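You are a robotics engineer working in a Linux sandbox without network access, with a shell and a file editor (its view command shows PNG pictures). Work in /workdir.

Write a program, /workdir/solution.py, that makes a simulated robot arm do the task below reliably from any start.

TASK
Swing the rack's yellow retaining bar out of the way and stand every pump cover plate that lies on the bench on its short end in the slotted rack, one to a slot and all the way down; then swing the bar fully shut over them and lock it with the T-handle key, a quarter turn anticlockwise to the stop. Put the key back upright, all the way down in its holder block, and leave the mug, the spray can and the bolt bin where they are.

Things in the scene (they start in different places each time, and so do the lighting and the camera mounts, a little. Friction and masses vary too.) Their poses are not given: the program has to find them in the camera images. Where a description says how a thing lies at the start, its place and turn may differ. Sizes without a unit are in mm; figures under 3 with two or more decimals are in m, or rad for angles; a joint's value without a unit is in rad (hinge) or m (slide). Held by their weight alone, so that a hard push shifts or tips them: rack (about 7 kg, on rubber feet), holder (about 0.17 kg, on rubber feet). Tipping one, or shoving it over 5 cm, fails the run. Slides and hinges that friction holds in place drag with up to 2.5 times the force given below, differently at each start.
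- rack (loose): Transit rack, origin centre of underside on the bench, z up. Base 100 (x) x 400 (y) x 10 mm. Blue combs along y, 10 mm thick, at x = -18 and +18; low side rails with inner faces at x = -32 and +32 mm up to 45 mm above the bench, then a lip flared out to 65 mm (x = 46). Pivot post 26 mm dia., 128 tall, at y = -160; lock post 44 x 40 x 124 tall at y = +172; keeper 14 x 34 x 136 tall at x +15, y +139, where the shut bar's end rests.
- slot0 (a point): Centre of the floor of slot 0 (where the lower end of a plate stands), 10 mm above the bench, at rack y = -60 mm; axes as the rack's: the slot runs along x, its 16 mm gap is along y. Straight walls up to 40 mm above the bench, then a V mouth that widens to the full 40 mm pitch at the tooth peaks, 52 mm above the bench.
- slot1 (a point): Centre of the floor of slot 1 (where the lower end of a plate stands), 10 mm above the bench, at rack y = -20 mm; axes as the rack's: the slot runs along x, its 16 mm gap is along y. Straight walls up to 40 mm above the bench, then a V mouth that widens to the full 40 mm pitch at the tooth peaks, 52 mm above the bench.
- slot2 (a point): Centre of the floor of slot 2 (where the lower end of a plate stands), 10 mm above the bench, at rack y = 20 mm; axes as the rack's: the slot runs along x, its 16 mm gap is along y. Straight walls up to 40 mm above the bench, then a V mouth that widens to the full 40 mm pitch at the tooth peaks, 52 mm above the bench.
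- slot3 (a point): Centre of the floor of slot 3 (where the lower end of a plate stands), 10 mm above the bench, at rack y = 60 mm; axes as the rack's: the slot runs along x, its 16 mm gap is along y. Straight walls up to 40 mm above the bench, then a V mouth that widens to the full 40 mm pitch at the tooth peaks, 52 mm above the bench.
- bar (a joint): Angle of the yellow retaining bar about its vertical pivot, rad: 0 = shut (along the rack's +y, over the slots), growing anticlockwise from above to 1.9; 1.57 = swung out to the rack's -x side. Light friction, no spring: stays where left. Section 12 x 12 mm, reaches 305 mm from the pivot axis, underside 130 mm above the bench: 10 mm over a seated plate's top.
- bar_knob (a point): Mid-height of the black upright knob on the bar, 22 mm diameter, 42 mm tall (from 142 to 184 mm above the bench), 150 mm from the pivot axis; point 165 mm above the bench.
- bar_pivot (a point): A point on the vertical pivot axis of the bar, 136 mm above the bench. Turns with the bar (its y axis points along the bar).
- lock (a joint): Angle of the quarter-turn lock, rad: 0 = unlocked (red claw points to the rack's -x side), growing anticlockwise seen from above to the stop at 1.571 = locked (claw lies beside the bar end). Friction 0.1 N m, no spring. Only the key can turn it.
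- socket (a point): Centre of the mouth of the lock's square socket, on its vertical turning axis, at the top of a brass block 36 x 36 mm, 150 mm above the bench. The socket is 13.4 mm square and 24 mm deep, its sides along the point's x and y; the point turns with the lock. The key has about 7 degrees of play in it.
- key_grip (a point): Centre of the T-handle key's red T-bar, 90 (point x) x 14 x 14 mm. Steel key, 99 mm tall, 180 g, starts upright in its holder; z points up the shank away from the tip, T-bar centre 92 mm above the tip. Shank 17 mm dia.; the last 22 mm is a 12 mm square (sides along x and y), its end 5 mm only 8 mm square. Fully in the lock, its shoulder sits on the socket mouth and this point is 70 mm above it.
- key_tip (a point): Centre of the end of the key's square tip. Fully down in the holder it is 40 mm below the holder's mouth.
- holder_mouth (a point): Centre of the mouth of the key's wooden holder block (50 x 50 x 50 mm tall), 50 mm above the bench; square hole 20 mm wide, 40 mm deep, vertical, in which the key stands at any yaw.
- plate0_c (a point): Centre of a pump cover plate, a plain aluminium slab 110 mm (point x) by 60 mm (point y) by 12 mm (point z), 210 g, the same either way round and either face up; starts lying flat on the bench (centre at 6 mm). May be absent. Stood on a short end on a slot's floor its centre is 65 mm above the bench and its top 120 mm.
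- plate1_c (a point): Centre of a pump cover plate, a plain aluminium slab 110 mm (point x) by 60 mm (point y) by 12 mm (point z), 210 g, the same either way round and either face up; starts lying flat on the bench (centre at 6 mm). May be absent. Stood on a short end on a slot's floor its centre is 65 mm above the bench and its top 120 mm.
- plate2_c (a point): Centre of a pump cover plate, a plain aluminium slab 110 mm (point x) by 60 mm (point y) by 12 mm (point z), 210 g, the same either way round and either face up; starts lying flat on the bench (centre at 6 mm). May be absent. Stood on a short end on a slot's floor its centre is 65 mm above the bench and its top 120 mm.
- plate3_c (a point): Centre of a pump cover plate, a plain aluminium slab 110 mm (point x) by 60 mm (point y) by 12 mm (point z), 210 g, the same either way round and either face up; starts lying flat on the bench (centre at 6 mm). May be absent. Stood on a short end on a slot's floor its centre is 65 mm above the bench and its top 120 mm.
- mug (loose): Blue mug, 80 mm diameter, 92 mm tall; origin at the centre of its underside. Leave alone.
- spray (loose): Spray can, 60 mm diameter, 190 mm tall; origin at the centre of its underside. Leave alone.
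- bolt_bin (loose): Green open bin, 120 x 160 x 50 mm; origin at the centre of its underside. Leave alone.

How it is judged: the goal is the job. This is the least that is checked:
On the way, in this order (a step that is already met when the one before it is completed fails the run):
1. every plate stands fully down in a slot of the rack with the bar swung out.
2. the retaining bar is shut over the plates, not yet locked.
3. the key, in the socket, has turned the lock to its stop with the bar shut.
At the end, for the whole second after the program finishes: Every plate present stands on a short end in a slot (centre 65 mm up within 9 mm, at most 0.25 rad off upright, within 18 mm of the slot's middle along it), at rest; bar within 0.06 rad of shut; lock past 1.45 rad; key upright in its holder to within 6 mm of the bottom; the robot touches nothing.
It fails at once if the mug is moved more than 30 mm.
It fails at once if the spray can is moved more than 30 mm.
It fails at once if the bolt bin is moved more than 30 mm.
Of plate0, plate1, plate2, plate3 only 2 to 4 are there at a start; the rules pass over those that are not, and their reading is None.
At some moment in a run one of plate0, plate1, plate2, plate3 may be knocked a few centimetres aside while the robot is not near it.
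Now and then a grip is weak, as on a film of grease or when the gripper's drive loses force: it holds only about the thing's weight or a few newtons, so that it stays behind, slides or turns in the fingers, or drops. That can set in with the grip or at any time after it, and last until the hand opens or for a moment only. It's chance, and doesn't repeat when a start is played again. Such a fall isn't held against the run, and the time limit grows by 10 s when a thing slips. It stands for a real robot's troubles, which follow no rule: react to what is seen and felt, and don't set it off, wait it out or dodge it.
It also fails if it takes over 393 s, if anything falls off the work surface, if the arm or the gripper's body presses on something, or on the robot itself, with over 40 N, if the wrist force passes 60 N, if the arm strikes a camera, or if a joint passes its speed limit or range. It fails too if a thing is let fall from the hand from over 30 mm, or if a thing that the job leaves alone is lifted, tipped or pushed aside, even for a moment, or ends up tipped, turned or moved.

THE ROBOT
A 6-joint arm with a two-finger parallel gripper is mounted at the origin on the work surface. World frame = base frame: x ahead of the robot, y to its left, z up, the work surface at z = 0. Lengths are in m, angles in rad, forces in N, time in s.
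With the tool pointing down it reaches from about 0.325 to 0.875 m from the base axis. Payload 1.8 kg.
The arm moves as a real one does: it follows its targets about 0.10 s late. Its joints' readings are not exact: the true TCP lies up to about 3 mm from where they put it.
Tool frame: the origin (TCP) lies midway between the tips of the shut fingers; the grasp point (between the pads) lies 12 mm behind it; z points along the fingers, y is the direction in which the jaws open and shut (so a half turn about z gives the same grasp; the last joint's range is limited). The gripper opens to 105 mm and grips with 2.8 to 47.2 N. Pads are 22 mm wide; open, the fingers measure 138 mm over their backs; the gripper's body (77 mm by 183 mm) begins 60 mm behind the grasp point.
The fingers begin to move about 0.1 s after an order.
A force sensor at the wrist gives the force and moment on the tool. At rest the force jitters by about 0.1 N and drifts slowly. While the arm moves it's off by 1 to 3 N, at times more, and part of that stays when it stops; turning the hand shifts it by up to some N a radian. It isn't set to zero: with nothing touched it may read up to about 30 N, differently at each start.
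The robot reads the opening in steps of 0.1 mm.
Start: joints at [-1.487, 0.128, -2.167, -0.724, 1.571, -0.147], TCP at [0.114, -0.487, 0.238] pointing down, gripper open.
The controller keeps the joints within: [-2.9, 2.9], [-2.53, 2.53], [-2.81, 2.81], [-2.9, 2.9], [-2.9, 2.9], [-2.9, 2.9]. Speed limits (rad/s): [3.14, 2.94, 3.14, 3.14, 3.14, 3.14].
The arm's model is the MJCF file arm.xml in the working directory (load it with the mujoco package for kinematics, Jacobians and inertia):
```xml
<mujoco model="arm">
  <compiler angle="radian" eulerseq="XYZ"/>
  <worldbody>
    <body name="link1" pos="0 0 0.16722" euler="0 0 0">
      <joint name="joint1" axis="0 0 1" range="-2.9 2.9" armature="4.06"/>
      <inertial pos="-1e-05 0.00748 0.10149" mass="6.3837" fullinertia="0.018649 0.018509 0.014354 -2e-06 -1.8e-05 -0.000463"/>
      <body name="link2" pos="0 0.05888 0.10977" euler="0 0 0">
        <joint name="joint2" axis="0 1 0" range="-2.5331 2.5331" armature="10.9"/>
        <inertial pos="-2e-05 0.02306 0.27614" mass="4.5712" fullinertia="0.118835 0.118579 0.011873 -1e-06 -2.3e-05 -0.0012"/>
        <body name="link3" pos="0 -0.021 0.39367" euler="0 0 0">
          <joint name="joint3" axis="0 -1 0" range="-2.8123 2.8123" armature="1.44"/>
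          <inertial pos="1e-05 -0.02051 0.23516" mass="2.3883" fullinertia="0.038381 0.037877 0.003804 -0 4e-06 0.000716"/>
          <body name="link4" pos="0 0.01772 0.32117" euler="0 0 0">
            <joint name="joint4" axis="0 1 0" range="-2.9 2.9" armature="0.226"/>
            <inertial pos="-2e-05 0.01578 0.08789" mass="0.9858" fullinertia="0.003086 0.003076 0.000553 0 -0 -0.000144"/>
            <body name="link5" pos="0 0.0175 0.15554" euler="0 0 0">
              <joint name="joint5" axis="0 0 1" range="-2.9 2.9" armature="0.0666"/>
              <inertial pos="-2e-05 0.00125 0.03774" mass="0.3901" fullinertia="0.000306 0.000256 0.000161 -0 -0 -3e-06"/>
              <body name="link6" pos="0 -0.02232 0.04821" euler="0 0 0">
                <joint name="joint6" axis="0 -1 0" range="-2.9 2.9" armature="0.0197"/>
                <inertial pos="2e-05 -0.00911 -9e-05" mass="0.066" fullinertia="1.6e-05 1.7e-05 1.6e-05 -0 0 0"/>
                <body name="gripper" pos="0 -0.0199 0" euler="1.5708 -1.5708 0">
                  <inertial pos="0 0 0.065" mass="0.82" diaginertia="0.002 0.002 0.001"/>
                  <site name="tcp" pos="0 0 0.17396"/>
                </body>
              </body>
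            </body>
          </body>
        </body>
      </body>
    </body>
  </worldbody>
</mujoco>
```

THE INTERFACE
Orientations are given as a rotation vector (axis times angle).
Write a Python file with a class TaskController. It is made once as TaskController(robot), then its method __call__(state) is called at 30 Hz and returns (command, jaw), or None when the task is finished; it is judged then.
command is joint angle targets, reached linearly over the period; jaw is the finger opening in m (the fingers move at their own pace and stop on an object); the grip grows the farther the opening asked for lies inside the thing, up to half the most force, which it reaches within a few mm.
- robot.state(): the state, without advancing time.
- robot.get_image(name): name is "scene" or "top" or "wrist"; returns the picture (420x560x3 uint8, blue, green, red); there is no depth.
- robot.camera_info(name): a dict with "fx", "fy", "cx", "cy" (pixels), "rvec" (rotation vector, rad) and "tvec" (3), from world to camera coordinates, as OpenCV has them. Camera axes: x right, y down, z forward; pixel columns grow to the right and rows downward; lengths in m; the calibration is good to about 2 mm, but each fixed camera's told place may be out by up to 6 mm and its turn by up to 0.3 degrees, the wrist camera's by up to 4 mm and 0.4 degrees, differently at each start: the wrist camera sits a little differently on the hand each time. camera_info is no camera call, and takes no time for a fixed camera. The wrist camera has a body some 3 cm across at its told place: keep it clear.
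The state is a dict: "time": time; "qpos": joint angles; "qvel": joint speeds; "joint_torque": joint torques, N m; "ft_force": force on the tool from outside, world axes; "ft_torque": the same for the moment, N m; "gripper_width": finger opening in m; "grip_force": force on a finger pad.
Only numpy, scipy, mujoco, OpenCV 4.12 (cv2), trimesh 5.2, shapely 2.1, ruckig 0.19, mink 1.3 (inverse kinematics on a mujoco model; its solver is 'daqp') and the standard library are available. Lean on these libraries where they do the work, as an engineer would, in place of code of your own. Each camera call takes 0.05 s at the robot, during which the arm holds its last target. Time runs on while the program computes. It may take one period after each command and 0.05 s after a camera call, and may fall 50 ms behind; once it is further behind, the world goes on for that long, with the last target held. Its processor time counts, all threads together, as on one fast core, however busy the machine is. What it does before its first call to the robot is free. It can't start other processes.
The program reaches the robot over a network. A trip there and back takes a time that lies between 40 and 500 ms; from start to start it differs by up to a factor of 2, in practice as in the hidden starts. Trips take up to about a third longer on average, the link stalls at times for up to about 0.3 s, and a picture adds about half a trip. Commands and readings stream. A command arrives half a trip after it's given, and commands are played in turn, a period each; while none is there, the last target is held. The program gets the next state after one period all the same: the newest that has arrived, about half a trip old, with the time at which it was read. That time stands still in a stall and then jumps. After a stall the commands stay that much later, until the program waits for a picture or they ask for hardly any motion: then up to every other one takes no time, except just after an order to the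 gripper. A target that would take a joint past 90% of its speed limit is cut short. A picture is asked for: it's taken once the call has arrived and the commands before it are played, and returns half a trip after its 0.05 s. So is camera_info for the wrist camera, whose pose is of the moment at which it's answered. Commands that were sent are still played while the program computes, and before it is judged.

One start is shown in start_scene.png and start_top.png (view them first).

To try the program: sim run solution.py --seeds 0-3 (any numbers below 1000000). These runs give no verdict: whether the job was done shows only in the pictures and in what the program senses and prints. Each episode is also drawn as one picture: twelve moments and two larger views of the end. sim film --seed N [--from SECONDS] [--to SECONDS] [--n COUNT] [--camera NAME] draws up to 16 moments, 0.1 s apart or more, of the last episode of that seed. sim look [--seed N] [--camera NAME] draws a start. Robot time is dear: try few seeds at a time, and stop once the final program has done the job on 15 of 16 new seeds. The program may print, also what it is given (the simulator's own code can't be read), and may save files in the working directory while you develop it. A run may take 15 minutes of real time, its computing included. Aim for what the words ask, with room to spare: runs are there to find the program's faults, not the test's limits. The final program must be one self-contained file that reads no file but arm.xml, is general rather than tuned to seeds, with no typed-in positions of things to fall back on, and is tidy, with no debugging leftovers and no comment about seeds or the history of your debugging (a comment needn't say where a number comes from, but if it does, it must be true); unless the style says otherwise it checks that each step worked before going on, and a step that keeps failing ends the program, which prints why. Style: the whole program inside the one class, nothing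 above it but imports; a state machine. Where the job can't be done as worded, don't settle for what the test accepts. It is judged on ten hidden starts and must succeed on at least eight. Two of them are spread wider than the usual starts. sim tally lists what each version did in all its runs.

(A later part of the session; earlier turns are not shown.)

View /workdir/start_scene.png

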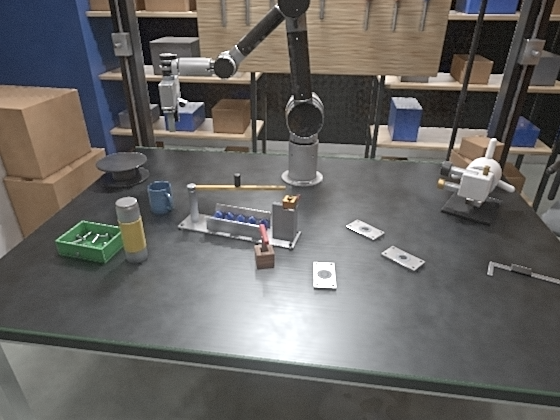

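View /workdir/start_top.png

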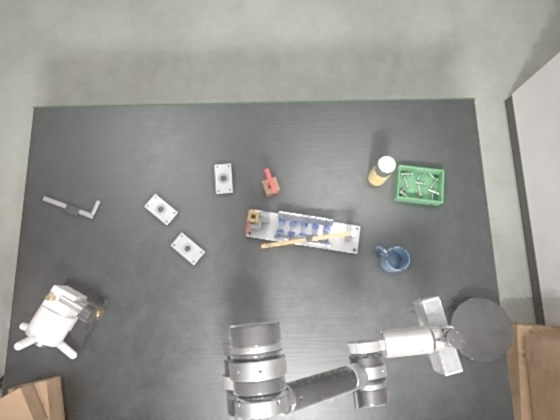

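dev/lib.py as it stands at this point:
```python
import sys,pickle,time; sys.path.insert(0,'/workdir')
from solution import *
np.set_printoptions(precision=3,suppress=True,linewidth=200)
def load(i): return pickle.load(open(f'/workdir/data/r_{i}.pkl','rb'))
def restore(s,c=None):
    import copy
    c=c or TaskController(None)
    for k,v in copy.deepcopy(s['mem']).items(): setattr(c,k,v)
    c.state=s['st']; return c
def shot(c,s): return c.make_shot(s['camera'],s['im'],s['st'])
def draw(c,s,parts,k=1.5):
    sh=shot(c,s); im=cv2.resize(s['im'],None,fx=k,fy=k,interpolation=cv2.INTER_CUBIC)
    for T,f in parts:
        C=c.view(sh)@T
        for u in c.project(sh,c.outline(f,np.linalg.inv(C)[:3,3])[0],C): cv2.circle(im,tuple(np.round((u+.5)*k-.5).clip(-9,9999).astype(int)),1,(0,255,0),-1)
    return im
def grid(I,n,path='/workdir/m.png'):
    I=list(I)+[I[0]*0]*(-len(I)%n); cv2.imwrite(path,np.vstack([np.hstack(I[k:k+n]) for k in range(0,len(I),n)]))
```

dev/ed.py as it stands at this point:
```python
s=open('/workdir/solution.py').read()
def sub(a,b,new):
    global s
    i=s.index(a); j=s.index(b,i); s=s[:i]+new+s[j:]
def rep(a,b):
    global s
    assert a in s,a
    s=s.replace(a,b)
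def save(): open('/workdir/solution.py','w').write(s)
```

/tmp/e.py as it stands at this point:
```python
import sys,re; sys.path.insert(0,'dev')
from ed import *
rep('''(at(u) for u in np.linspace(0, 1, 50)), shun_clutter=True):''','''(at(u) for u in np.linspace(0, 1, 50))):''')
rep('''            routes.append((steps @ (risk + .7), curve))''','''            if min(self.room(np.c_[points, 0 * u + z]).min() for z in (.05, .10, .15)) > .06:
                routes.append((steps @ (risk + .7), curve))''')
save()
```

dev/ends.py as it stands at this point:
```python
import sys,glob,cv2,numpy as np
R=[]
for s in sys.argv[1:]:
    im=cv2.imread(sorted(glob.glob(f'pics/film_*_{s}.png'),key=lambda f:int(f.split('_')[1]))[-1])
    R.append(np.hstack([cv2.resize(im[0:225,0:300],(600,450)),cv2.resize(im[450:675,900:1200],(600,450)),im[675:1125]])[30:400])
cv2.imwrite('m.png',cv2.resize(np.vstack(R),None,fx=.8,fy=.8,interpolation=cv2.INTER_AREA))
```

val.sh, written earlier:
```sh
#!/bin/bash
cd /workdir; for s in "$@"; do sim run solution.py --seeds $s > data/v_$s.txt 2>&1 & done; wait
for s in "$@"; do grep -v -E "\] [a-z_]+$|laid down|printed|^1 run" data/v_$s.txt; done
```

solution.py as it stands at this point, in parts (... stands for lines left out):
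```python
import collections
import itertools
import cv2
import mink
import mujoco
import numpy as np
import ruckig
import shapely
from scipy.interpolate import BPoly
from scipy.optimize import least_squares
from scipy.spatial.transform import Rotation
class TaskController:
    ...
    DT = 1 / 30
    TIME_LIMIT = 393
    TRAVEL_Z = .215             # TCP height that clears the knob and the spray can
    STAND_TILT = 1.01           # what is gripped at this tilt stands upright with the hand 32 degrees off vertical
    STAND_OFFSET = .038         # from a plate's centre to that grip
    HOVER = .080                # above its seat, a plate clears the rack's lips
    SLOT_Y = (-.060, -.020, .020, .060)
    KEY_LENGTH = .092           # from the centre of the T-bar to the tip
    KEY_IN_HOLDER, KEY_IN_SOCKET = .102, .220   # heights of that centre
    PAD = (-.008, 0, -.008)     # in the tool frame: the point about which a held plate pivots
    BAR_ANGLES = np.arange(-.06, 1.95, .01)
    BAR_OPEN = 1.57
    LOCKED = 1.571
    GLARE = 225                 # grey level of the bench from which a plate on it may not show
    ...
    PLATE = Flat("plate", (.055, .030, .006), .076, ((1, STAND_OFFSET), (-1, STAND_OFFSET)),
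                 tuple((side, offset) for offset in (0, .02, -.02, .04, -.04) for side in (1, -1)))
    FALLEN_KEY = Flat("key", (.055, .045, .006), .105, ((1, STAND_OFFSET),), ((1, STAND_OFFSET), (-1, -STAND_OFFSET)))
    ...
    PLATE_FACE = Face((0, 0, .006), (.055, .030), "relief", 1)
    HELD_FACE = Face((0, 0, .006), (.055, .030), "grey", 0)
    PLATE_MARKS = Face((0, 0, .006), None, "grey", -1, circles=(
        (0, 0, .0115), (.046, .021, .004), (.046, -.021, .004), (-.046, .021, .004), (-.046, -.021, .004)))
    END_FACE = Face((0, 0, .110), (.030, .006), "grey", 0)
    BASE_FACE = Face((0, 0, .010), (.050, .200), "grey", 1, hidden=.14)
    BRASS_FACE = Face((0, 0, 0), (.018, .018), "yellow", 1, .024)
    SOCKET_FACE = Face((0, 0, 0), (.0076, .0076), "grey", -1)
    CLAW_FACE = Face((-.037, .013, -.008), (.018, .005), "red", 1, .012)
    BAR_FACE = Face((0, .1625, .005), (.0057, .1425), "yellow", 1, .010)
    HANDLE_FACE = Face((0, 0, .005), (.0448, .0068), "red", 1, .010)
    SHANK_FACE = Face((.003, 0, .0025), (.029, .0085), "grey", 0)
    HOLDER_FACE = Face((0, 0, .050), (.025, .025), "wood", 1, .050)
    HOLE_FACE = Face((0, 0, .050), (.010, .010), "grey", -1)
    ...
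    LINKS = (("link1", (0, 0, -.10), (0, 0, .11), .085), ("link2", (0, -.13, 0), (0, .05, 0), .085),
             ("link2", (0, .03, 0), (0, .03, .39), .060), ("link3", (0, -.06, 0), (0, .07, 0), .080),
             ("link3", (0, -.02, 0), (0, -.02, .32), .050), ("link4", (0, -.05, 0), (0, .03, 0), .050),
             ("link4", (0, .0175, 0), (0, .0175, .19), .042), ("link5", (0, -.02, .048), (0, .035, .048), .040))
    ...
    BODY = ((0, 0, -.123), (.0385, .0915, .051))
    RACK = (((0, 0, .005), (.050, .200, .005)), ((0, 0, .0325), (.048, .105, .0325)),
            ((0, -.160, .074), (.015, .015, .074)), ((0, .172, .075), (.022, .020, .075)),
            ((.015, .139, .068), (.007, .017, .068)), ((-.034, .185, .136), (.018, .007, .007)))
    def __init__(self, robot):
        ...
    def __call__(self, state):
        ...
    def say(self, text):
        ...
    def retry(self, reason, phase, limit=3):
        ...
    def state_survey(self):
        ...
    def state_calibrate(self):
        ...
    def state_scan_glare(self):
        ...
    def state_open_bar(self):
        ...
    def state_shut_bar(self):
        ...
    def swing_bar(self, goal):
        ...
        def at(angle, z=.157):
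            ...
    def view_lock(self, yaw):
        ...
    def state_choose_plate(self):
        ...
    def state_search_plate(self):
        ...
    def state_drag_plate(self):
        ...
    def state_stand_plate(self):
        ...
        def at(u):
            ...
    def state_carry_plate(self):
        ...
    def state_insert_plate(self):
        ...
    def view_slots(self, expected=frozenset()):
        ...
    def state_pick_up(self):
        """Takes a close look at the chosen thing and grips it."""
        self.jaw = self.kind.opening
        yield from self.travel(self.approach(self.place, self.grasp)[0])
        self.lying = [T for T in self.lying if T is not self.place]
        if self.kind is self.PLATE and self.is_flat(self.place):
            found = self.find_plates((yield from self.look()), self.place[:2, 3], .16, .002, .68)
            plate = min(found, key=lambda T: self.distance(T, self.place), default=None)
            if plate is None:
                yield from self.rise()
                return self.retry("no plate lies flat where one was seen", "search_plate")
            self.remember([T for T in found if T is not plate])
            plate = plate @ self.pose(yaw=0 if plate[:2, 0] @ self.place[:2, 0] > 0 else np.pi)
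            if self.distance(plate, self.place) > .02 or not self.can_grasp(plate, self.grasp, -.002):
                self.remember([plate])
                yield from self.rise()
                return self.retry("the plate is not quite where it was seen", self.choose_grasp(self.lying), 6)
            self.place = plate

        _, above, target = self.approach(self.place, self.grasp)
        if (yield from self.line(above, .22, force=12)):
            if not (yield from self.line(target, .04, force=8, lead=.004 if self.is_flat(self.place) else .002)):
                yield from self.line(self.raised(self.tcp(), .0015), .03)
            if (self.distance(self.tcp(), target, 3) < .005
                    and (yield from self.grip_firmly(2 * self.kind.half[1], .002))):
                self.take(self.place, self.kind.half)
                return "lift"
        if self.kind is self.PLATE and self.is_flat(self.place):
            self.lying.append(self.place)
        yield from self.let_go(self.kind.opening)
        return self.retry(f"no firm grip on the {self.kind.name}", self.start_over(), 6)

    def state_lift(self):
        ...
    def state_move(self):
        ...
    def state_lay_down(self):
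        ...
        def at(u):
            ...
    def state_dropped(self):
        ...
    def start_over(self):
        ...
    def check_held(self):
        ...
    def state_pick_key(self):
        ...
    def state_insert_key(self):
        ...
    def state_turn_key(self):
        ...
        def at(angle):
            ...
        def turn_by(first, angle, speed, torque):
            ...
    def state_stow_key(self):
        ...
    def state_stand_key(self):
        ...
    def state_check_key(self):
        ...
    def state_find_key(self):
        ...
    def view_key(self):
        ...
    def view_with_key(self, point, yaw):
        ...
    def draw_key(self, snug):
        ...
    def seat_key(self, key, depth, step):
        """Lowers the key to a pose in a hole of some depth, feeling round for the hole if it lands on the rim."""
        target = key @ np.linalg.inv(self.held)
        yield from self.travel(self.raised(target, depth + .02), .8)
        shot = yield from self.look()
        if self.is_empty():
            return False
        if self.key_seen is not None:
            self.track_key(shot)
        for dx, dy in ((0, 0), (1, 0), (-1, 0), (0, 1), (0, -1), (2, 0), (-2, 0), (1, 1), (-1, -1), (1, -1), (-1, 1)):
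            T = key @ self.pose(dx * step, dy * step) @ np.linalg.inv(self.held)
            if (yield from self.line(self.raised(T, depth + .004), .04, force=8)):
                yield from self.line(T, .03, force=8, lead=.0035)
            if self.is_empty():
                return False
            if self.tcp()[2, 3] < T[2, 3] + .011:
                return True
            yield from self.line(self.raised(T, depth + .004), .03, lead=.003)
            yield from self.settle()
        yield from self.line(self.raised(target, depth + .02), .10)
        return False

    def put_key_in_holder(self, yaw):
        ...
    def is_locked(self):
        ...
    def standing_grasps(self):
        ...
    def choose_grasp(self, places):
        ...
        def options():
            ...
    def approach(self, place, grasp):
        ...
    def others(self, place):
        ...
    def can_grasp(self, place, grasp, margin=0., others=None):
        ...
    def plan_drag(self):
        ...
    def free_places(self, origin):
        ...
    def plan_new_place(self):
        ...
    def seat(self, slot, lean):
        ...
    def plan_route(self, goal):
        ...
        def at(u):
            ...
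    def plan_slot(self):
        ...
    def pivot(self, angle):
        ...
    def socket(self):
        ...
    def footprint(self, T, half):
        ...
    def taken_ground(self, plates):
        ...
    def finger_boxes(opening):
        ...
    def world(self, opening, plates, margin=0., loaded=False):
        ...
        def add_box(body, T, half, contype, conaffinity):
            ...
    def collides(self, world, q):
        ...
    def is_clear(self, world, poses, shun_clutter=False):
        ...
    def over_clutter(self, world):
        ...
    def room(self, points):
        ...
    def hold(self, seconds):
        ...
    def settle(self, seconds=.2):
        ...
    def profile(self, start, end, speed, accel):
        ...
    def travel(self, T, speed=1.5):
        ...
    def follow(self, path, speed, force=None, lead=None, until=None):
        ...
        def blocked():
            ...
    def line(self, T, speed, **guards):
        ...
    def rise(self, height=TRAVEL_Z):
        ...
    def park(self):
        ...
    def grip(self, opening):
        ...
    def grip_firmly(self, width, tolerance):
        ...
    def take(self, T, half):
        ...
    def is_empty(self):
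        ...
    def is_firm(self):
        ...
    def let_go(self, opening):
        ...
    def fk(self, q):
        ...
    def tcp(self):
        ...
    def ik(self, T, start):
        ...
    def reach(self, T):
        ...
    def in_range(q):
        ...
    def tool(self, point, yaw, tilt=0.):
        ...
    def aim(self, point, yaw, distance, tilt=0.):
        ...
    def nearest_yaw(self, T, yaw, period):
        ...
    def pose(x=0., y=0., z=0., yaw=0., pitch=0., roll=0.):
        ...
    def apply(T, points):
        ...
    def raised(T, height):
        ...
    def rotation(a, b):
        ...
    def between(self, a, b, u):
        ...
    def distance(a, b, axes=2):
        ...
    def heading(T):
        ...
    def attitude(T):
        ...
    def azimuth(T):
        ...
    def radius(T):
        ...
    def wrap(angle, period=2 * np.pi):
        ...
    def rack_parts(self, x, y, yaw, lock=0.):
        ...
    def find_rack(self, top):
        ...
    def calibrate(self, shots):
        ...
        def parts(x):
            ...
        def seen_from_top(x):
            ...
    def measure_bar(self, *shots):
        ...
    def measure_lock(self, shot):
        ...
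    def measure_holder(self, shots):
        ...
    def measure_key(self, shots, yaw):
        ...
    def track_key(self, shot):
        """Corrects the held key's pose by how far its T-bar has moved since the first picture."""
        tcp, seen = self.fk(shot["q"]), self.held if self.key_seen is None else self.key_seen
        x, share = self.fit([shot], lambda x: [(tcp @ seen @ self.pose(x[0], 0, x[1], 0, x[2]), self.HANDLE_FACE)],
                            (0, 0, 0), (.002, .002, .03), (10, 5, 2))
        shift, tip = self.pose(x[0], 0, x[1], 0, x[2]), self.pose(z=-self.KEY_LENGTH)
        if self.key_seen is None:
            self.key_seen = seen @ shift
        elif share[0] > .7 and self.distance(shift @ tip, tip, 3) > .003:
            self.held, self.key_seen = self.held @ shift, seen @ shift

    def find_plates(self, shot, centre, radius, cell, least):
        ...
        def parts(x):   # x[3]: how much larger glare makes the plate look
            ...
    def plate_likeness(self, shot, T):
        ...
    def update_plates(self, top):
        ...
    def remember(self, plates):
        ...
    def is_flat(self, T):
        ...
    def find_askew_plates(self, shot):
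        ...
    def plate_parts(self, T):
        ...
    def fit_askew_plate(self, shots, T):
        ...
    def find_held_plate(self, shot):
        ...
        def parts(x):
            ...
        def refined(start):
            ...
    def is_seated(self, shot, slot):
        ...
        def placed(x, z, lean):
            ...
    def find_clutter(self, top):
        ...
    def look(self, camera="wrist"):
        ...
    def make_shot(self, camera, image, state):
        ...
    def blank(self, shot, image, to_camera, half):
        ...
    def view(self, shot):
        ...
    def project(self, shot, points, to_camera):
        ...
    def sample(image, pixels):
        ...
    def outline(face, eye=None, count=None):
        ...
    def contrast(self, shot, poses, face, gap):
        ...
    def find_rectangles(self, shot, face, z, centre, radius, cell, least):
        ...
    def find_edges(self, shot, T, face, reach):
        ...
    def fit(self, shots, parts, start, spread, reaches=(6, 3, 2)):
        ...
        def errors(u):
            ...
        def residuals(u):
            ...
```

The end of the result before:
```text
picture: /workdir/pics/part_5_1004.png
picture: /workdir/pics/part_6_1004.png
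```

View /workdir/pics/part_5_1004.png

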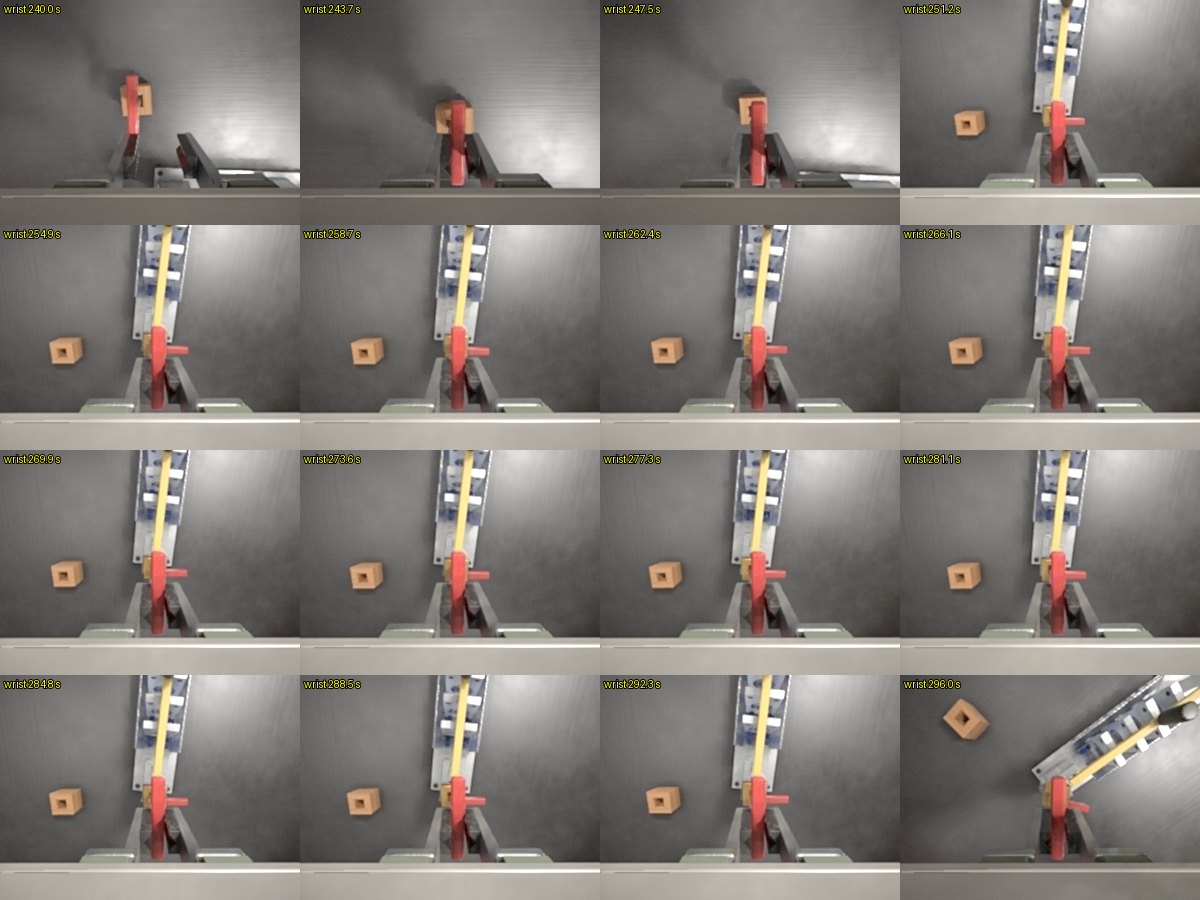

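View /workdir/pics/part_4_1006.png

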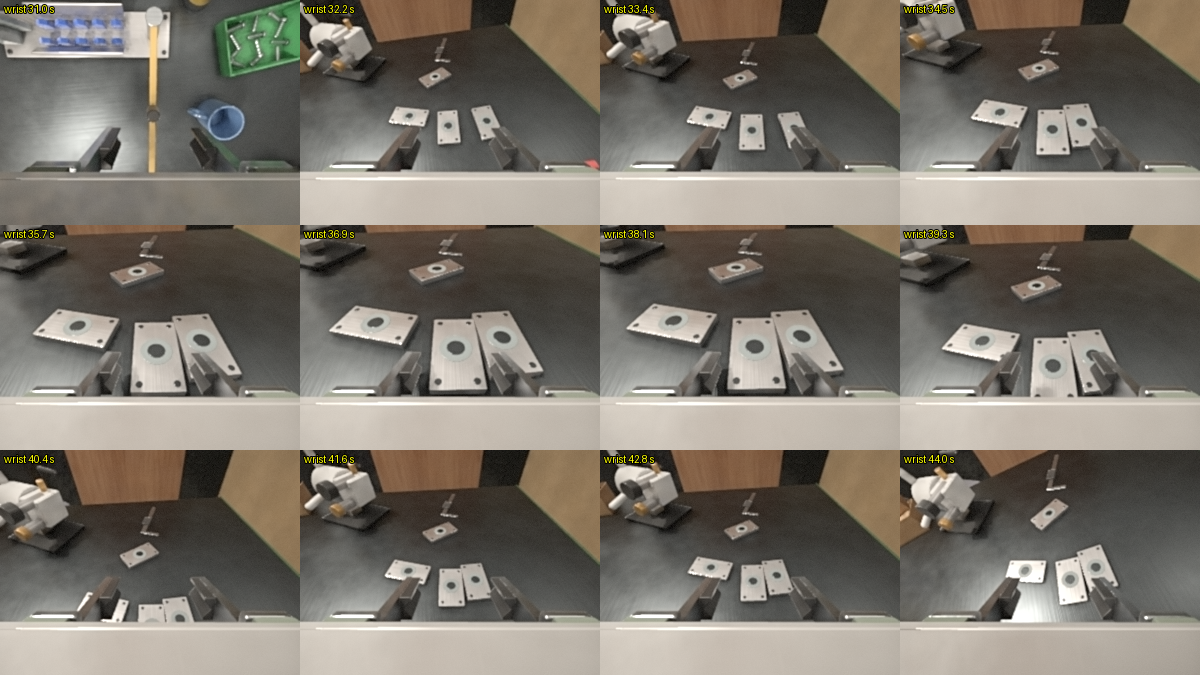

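```bash
cd /workdir && cat > dev/key_tail.py <<'EOF'

_B2 = TaskController
class TaskController(_B2):
    def state_open_bar(s):
        yield
        return "shut_bar"
    def measure_key(s,shots,yaw):
        r=super().measure_key(shots,yaw); s.say(f'key {s.key[:3,3].round(4)} pitch {-s.key[2,0]:.3f} off {((s.key-s.holder)[:2,3]*1e3).round(1)}'); return r
    def track_key(s,shot):
        super().track_key(shot); s.say(f'held {(s.held[:3,3]*1e3).round(1)} {s.held[0,2]:.3f} seen {(s.key_seen[:3,3]*1e3).round(1)} {s.key_seen[0,2]:.3f}')
    def line(s,T,speed,**g):
        r=yield from super().line(T,speed,**g)
        if g.get('lead')==.0035: s.say(f"short {((s.tcp()-T)[:3,3]*1e3).round(1)} F {s.state['ft_force'].round(1)} M {s.state['ft_torque'].round(2)}")
        return r
EOF
cat solution.py dev/tail.py dev/key_tail.py > dev/keyprobe.py; sim run dev/keyprobe.py --seeds 1004
```

```text
seed 1004: ran (88.86 s, 2.06 s of it while the program computed)
  peaks (forces smoothed over 0.04 s; joint_speed as a share of its limit): {'wrist_N': 14.8, 'joint_speed': 0.48}
  printed:
    id 162621
    [  1.1 s] calibrate
    [ 17.4 s] scan_glare
    [ 17.4 s] open_bar
    [ 18.5 s] shut_bar
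    [ 31.8 s] pick_key
    [ 35.8 s] key [0.7042 0.0631 0.102 ] pitch 0.000 off [-0.4 -1.7]
    [ 40.8 s] held [ 0.1  0.  -5.5] -0.001 seen [-0.9  0.  -5.3] -0.009
    [ 43.7 s] insert_key
    [ 48.0 s] held [ 0.1  0.  -5.5] -0.001 seen [-0.9  0.  -5.3] -0.009
    [ 53.2 s] short [-0.  -0.1 -0.2] F [ 1.7 -3.3  3.9] M [-0.03  0.06  0.03]
    [ 53.2 s] turn_key
    [ 65.1 s] stow_key
    [ 68.8 s] held [ 0.1  0.  -5.5] -0.001 seen [-0.9  0.  -5.3] -0.009
    [ 70.7 s] held [ 0.1  0.  -5.5] -0.001 seen [-0.9  0.  -5.3] -0.009
    [ 79.0 s] short [ 0.1 -0.   0. ] F [ 1.3 -3.1  5.2] M [-0.05  0.17  0.04]
    [ 81.4 s] check_key
    [ 87.3 s] key [0.7029 0.0635 0.102 ] pitch 0.000 off [-0.3 -0.6]
    [ 87.3 s] 0 plates racked, bar at -0.000 rad, lock at 1.583 rad, key 1 mm off the holder's axis
    [ 87.3 s] done
    id 162621 trip 0.3
seed 1004 drawn, picture: /workdir/pics/film_38_1004.png
1 run
```

```bash
cd /workdir && cat > dev/t20.py <<'EOF'
import sys; sys.path.insert(0,'dev')
from lib import *
import verbose,glob
I=[]
for f in sorted(glob.glob('data/r_??????.pkl')):
    i=f[7:13]; S,L=load(i); ss=[s for s in S if s['phase']=='pick_key'][:3]
    if len(ss)<3 or 'key_seen' not in ss[0]['mem']: continue
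    c=restore(ss[1],verbose.TaskController(None)); print(i,end=' ')
    c.measure_key([shot(c,s) for s in ss[:2]],c.nearest_yaw(c.key,c.heading(c.key),np.pi))
    if i=='162621':
        for s in ss[:2]: I.append(cv2.resize(draw(c,s,[(c.key,c.HANDLE_FACE)],3)[100:800,400:1300],(600,467)))
        for s in [s for s in S if s['phase']=='insert_key'][:1]: I.append(cv2.resize(cv2.resize(s['im'],(300,225),interpolation=cv2.INTER_AREA),(600,467)))
        I.append(cv2.resize(cv2.imread('pics/part_5_1004.png')[:225,900:],(600,467)))
grid(I,2)
EOF
python3 dev/t20.py
```

View /workdir/m.png

```text
006259 [171.7 s] key [ 0.592 -0.06   0.104  0.313  0.003] [0.78] off [1.04 0.01]
162621 [ 35.8 s] key [ 0.704  0.063  0.1   -0.006  0.001] [0.88] off [-0.38 -1.72]
189272 [156.8 s] key [ 0.682  0.074  0.102 -0.18   0.01 ] [0.97] off [-0.35 -1.11]
205694 [135.3 s] key [ 0.592 -0.06   0.102  0.313  0.002] [0.77] off [ 0.71 -0.41]
250176 [193.6 s] key [ 0.684 -0.009  0.104  0.239  0.006] [0.7] off [ 0.28 -0.61]
253430 [127.4 s] key [0.68  0.15  0.101 0.396 0.001] [0.79] off [-1.03 -1.46]
329154 [227.4 s] key [ 0.677 -0.019  0.104  0.305  0.007] [0.82] off [-0.38  0.14]
390179 [234.9 s] key [0.601 0.02  0.103 0.512 0.013] [0.71] off [1.59 0.25]
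477401 [195.4 s] key [ 0.64   0.132  0.1   -0.084  0.01 ] [0.93] off [ 0.46 -0.42]
751339 [187.1 s] key [ 0.711 -0.051  0.102 -0.516  0.003] [0.94] off [-0.39 -0.71]
966871 [151.4 s] key [ 0.658  0.035  0.102 -0.427  0.017] [0.92] off [ 0.5  -0.91]
987416 [193.7 s] key [ 0.684  0.025  0.101 -0.374  0.011] [0.84] off [ 0.3  -0.22]
```

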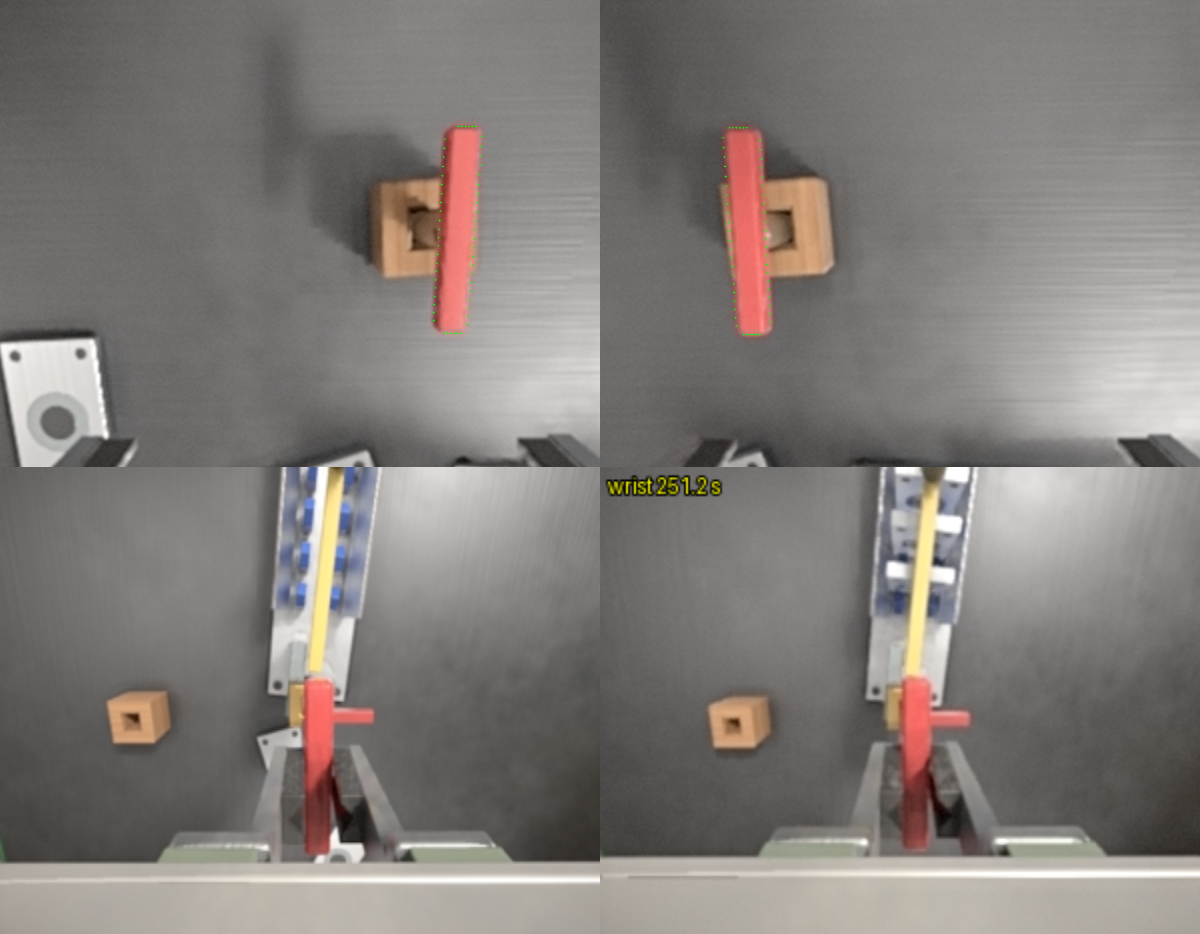

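```bash
cd /workdir && cat > dev/t21.py <<'EOF'
import sys; sys.path.insert(0,'dev')
from lib import *
import glob
I=[]; rng=np.random.default_rng(0)
for f in sorted(glob.glob('data/r_??????.pkl')):
    i=f[7:13]; S,L=load(i); ss=[s for s in S if s['phase'] in('pick_key','insert_key','stow_key') and s['mem'].get('held') is not None and s['st']['gripper_width']<.02]
    for s in ss:
        c=restore(s); sh=shot(c,s); tcp=c.fk(sh['q']); X=[]
        for k in range(6):
            seen=c.held@c.pose(*(rng.normal(size=3)*[.0007,0,.0007]*(k>0)))
            x,share=c.fit([sh],lambda x:[(tcp@seen@c.pose(x[0],0,x[1],0,x[2]),c.HANDLE_FACE)],(0,0,0),(.002,.002,.03),(10,5,2))
            T=np.linalg.inv(c.held)@seen@c.pose(x[0],0,x[1],0,x[2]); X.append(c.apply(T,(0,0,-.092))[0]*1e3)
            if k==0: x0=x;s0=share; P=tcp@seen@c.pose(x[0],0,x[1],0,x[2])
        n=[[int((c.find_edges(sh,P,c.HANDLE_FACE,r)[0][:,0]*sg>.044).sum()) for sg in (1,-1)] for r in (10,5,2)]
        print(i,s['phase'][:4],(x0*1e3).round(1),s0.round(2),n,np.round(X,1))
        if i=='162621': I.append(draw(c,s,[(P,c.HANDLE_FACE)],4)[650:1500,950:1400])
grid(I,4)
EOF
python3 dev/t21.py
```

View /workdir/m.png

```text
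006259 pick [-2.3 -0.6 -5.5] [1.] [[6, 0], [6, 0], [6, 0]] [-1.8 -1.8 -1.5 -1.9 -1.9 -1.8]
006259 inse [-1.9  1.   2.7] [0.96] [[6, 0], [6, 0], [6, 0]] [-2.2 -2.  -2.1 -2.3 -2.3 -2. ]
006259 stow [ -2.    0.9 -12.2] [0.87] [[6, 0], [6, 0], [6, 0]] [-0.9 -1.  -0.1 -1.3 -0.8 -1.2]
006259 stow [-1.6 -0.  -7.6] [0.87] [[6, 0], [6, 0], [6, 0]] [-0.9 -0.7 -1.  -0.9 -0.8 -1.4]
162621 pick [-0.9 -0.2 -8.9] [1.] [[6, 0], [6, 6], [6, 6]] [-0.1 -0.1 -0.  -0.6 -0.2  0.5]
162621 inse [ -1.2  -0.5 -17.8] [0.86] [[6, 0], [6, 6], [6, 6]] [ 0.4 -1.1  0.2 -1.1 -1.  -0.4]
162621 stow [ -0.2   0.2 -10. ] [1.] [[6, 0], [6, 6], [6, 6]] [0.7 0.7 1.2 1.  0.8 0.3]
162621 stow [-0.4  0.  -5.1] [1.] [[6, 0], [6, 6], [6, 6]] [0.1 0.2 0.1 0.5 0.  0.3]
189272 pick [-1.   1.1 -3.6] [1.] [[6, 0], [6, 0], [6, 0]] [-0.7 -0.7 -0.7 -0.8 -0.7 -0.9]
189272 inse [-0.8 -0.9  4.1] [0.9] [[6, 0], [6, 0], [6, 0]] [-1.2 -1.3 -1.  -1.2 -1.2 -1.1]
189272 stow [-0.6 -0.8  3. ] [1.] [[6, 0], [6, 0], [6, 0]] [-0.9 -0.8 -0.8 -1.  -0.8 -0.7]
189272 stow [-1.1 -0.8  6.8] [1.] [[6, 0], [6, 0], [6, 0]] [-1.8 -1.8 -1.7 -1.8 -1.8 -1.7]
205694 pick [-1.7 -0.5 -4.7] [1.] [[6, 0], [6, 0], [6, 0]] [-1.3 -0.9 -1.3 -1.1 -1.3 -1.3]
205694 inse [-1.9  0.9  3. ] [0.91] [[6, 0], [6, 0], [6, 0]] [-2.2 -2.3 -2.1 -2.2 -2.2 -2.3]
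205694 stow [-1.1  0.6 -8.1] [0.83] [[6, 0], [6, 0], [6, 0]] [-0.4 -0.4 -0.4 -0.4 -0.4 -0.4]
205694 stow [-1.3 -0.  -8.4] [0.83] [[6, 0], [6, 0], [6, 0]] [-0.5 -0.5 -0.3 -0.4 -0.3 -0.3]
250176 pick [-0.5 -0.7  7.4] [1.] [[6, 0], [6, 0], [6, 0]] [-1.2 -1.2 -1.2 -1.1 -1.  -1.4]
250176 inse [-1.6 -0.9  4.5] [1.] [[6, 0], [6, 0], [6, 0]] [-2.  -1.9 -1.8 -1.9 -2.  -2. ]
250176 stow [-0.2  0.3 -5.6] [0.96] [[6, 0], [6, 0], [6, 0]] [0.3 0.3 0.2 0.4 0.1 0.2]
250176 stow [-0.7 -0.5 -1.2] [1.] [[6, 0], [6, 0], [6, 0]] [-0.6 -0.7 -0.4 -0.5 -0.5 -0.8]
253430 pick [-1.  -1.2  8.5] [0.9] [[6, 0], [6, 0], [6, 0]] [-1.7 -1.8 -1.8 -1.7 -1.7 -1.7]
253430 inse [-1.  -0.3  2.4] [0.89] [[6, 0], [6, 0], [6, 0]] [-1.2 -1.3 -1.4 -1.2 -1.2 -1.3]
253430 stow [-1.2 -0.7  4.8] [0.95] [[6, 0], [6, 0], [6, 0]] [-1.6 -1.6 -1.7 -1.5 -1.6 -1.5]
253430 stow [-0.9 -0.9  6.3] [0.9] [[6, 0], [6, 0], [6, 0]] [-1.5 -1.5 -1.6 -1.6 -1.6 -1.5]
329154 pick [-1.2 -0.6  3.2] [0.95] [[6, 0], [6, 0], [6, 0]] [-1.5 -1.2 -1.4 -1.1 -1.4 -1.5]
329154 inse [-1.4 -0.7  3.3] [0.95] [[6, 0], [6, 0], [6, 0]] [-1.7 -1.8 -1.8 -1.9 -1.7 -1.7]
329154 stow [-0.7 -0.8  4.3] [1.] [[6, 0], [6, 0], [6, 0]] [-1.1 -1.  -1.1 -1.1 -1.1 -1.1]
329154 stow [-0.9 -0.6  3.5] [0.89] [[6, 0], [6, 0], [6, 0]] [-1.3 -1.2 -1.  -1.3 -1.2 -1.4]
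390179 pick [-1.7  0.3 -2.5] [1.] [[6, 0], [6, 0], [6, 0]] [-1.4 -1.3 -1.4 -1.4 -1.3 -1.4]
390179 inse [-2.  -0.5  4.8] [0.8] [[6, 0], [6, 0], [6, 0]] [-2.4 -2.4 -2.4 -2.1 -2.4 -2.5]
390179 stow [-1.3  0.2 -1.6] [0.95] [[6, 0], [6, 0], [6, 0]] [-1.2 -1.1 -1.2 -1.1 -1.1 -1.1]
390179 stow [-1.4  0.1  0. ] [0.95] [[6, 0], [6, 0], [6, 0]] [-1.4 -1.5 -1.5 -1.3 -1.4 -1.5]
477401 pick [-0.  -0.8 -4.6] [1.] [[6, 5], [6, 5], [6, 5]] [ 0.4  0.   0.3  0.5 -0.1  0.1]
477401 inse [ -0.6  -0.6 -32.7] [1.] [[6, 5], [6, 5], [6, 5]] [2.4 2.2 2.1 2.7 1.9 2.3]
477401 inse [ -0.4  -0.9 -33.9] [1.] [[6, 5], [6, 5], [6, 5]] [2.7 2.5 3.4 3.  2.7 2.8]
477401 stow [  0.3  -1.3 -24.3] [1.] [[6, 5], [6, 5], [6, 5]] [2.5 2.8 2.9 2.5 2.3 2. ]
751339 pick [-0.7 -1.2  8.5] [1.] [[6, 0], [6, 0], [6, 0]] [-1.5 -1.4 -1.3 -1.4 -1.2 -1.5]
751339 inse [0. 0. 0.] [0.] [[0, 0], [0, 0], [0, 0]] [-0.   0.2  0.2  1.  -0.  -0.7]
751339 pick [-0.4 -1.5  7.7] [1.] [[6, 0], [6, 0], [6, 0]] [-1.1 -1.  -1.2 -1.  -1.1 -1.2]
751339 inse [-1.  -1.4  7.8] [1.] [[6, 0], [6, 0], [6, 0]] [-1.7 -1.7 -1.7 -1.7 -1.8 -1.7]
751339 stow [-0.6 -0.9  4.8] [1.] [[6, 0], [6, 0], [6, 0]] [-1.1 -1.1 -1.2 -1.1 -1.  -1.1]
966871 pick [-1.3  0.7 -0.2] [1.] [[6, 0], [6, 0], [6, 0]] [-1.3 -0.9 -1.2 -1.3 -1.3 -1.5]
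966871 inse [-1.6  1.4 -0.8] [0.91] [[6, 0], [6, 0], [6, 0]] [-1.6 -1.5 -1.6 -1.6 -1.6 -1.5]
966871 stow [ -1.6   1.1 -14.5] [0.95] [[6, 0], [6, 0], [6, 0]] [-0.3 -0.5 -0.5 -0.2 -0.3 -0.4]
966871 stow [ -1.5   1.1 -13.4] [0.95] [[6, 0], [6, 0], [6, 0]] [-0.3 -0.5 -0.5 -0.2 -0.3 -0.3]
966871 pick [ -0.8   1.1 -14. ] [0.91] [[6, 0], [6, 0], [6, 0]] [0.5 0.4 0.5 0.4 0.4 0.4]
966871 stow [-2.2 -0.  -3.9] [0.91] [[6, 0], [6, 0], [6, 0]] [-1.8 -1.7 -1.8 -1.8 -1.9 -1.9]
966871 stow [-0.8 -0.3 -3.9] [0.78] [[6, 0], [6, 0], [6, 0]] [-0.4 -0.5 -0.5 -0.5 -0.3 -0.8]
987416 pick [-1.  -0.5  1.1] [1.] [[6, 0], [6, 0], [6, 0]] [-1.1 -1.1 -1.1 -1.2 -1.1 -1.1]
987416 inse [-1.6  0.2 -1.3] [0.95] [[6, 0], [6, 0], [6, 0]] [-1.5 -1.5 -1.5 -1.4 -1.7 -1.4]
987416 stow [-1.1 -1.3  3.1] [1.] [[6, 0], [6, 0], [6, 0]] [-1.4 -1.5 -1.4 -1.4 -1.4 -1.4]
987416 stow [-1.2 -1.2  3.8] [1.] [[6, 0], [6, 0], [6, 0]] [-1.6 -1.6 -1.8 -1.8 -1.4 -1.6]
```

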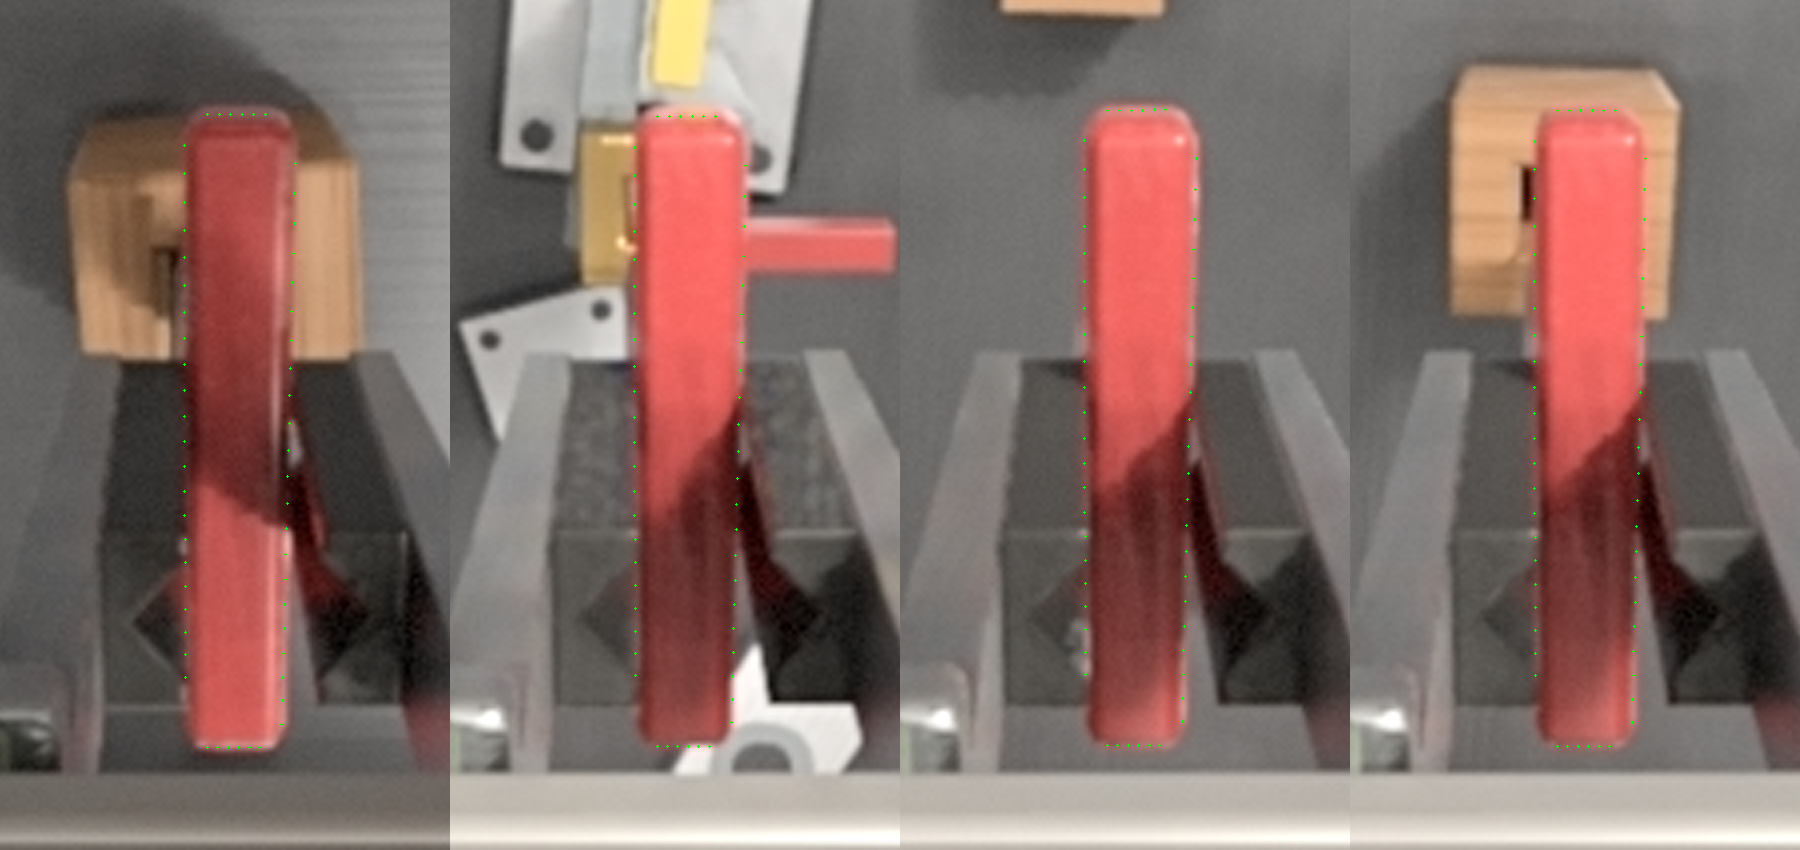

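```bash
cd /workdir && cat > /tmp/e.py <<'EOF'
import sys,re; sys.path.insert(0,'dev')
from ed import *
rep("self.distance(shift @ tip, tip, 3) > .003:","self.distance(shift @ tip, tip, 3) > .005:")
rep('''        """Corrects the held key's pose by how far its T-bar has moved since the first picture."""''','''        """Corrects the held key's pose if its T-bar has clearly moved since the first picture."""''')
rep('''            if self.tcp()[2, 3] < T[2, 3] + .011:
''','''            if self.tcp()[2, 3] < T[2, 3] + .011:
                self.held = np.linalg.inv(T) @ key
''')
rep('''            if not (yield from self.line(target, .04, force=8, lead=.004 if self.is_flat(self.place) else .002)):''','''            # An upright hand is stiffer than a leaning one, should a finger land on something.
            lead = .003 + .001 * abs(self.grasp[2]) if self.is_flat(self.place) else .002
            if not (yield from self.line(target, .04, force=8, lead=lead)):''')
save()
EOF
python3 /tmp/e.py; python3 dev/dry.py 0 2; md5sum solution.py; dev/val.sh 1008 1009 1010 1011; python3 dev/ends.py 1008 1009 1010 1011
```

View /workdir/m.png

```text
0 done 245 1.6 7 1
1 done 257 1.5 7 0
9f2d287452f3ed00d3fd935c747c234c  solution.py
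seed 1008: ran (326.68 s, 7.1 s of it while the program computed)
  peaks (forces smoothed over 0.04 s; joint_speed as a share of its limit): {'wrist_N': 17.6, 'joint_speed': 0.48}
    [165.3 s] the grip on the plate is weak
    [325.2 s] 4 plates racked, bar at 0.001 rad, lock at 1.572 rad, key 0 mm off the holder's axis
seed 1008 drawn, picture: /workdir/pics/film_39_1008.png
seed 1009: ran (188.74 s, 2.9 s of it while the program computed)
  peaks (forces smoothed over 0.04 s; joint_speed as a share of its limit): {'wrist_N': 16.04, 'joint_speed': 0.48}
    [187.3 s] 2 plates racked, bar at -0.000 rad, lock at 1.575 rad, key 0 mm off the holder's axis
seed 1009 drawn, picture: /workdir/pics/film_40_1009.png
seed 1010: ran (190.09 s, 3.87 s of it while the program computed)
  peaks (forces smoothed over 0.04 s; joint_speed as a share of its limit): {'wrist_N': 18.22, 'joint_speed': 0.48}
    [188.7 s] 3 plates racked, bar at -0.001 rad, lock at 1.569 rad, key 1 mm off the holder's axis
seed 1010 drawn, picture: /workdir/pics/film_41_1010.png
seed 1011: ran (252.77 s, 6.72 s of it while the program computed)
  peaks (forces smoothed over 0.04 s; joint_speed as a share of its limit): {'wrist_N': 16.44, 'joint_speed': 0.48}
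    [ 39.6 s] the grip is weak: gripping anew
    [ 59.9 s] the grip on the plate is weak
    [251.3 s] 3 plates racked, bar at -0.001 rad, lock at 1.580 rad, key 1 mm off the holder's axis
seed 1011 drawn, picture: /workdir/pics/film_42_1011.png
```

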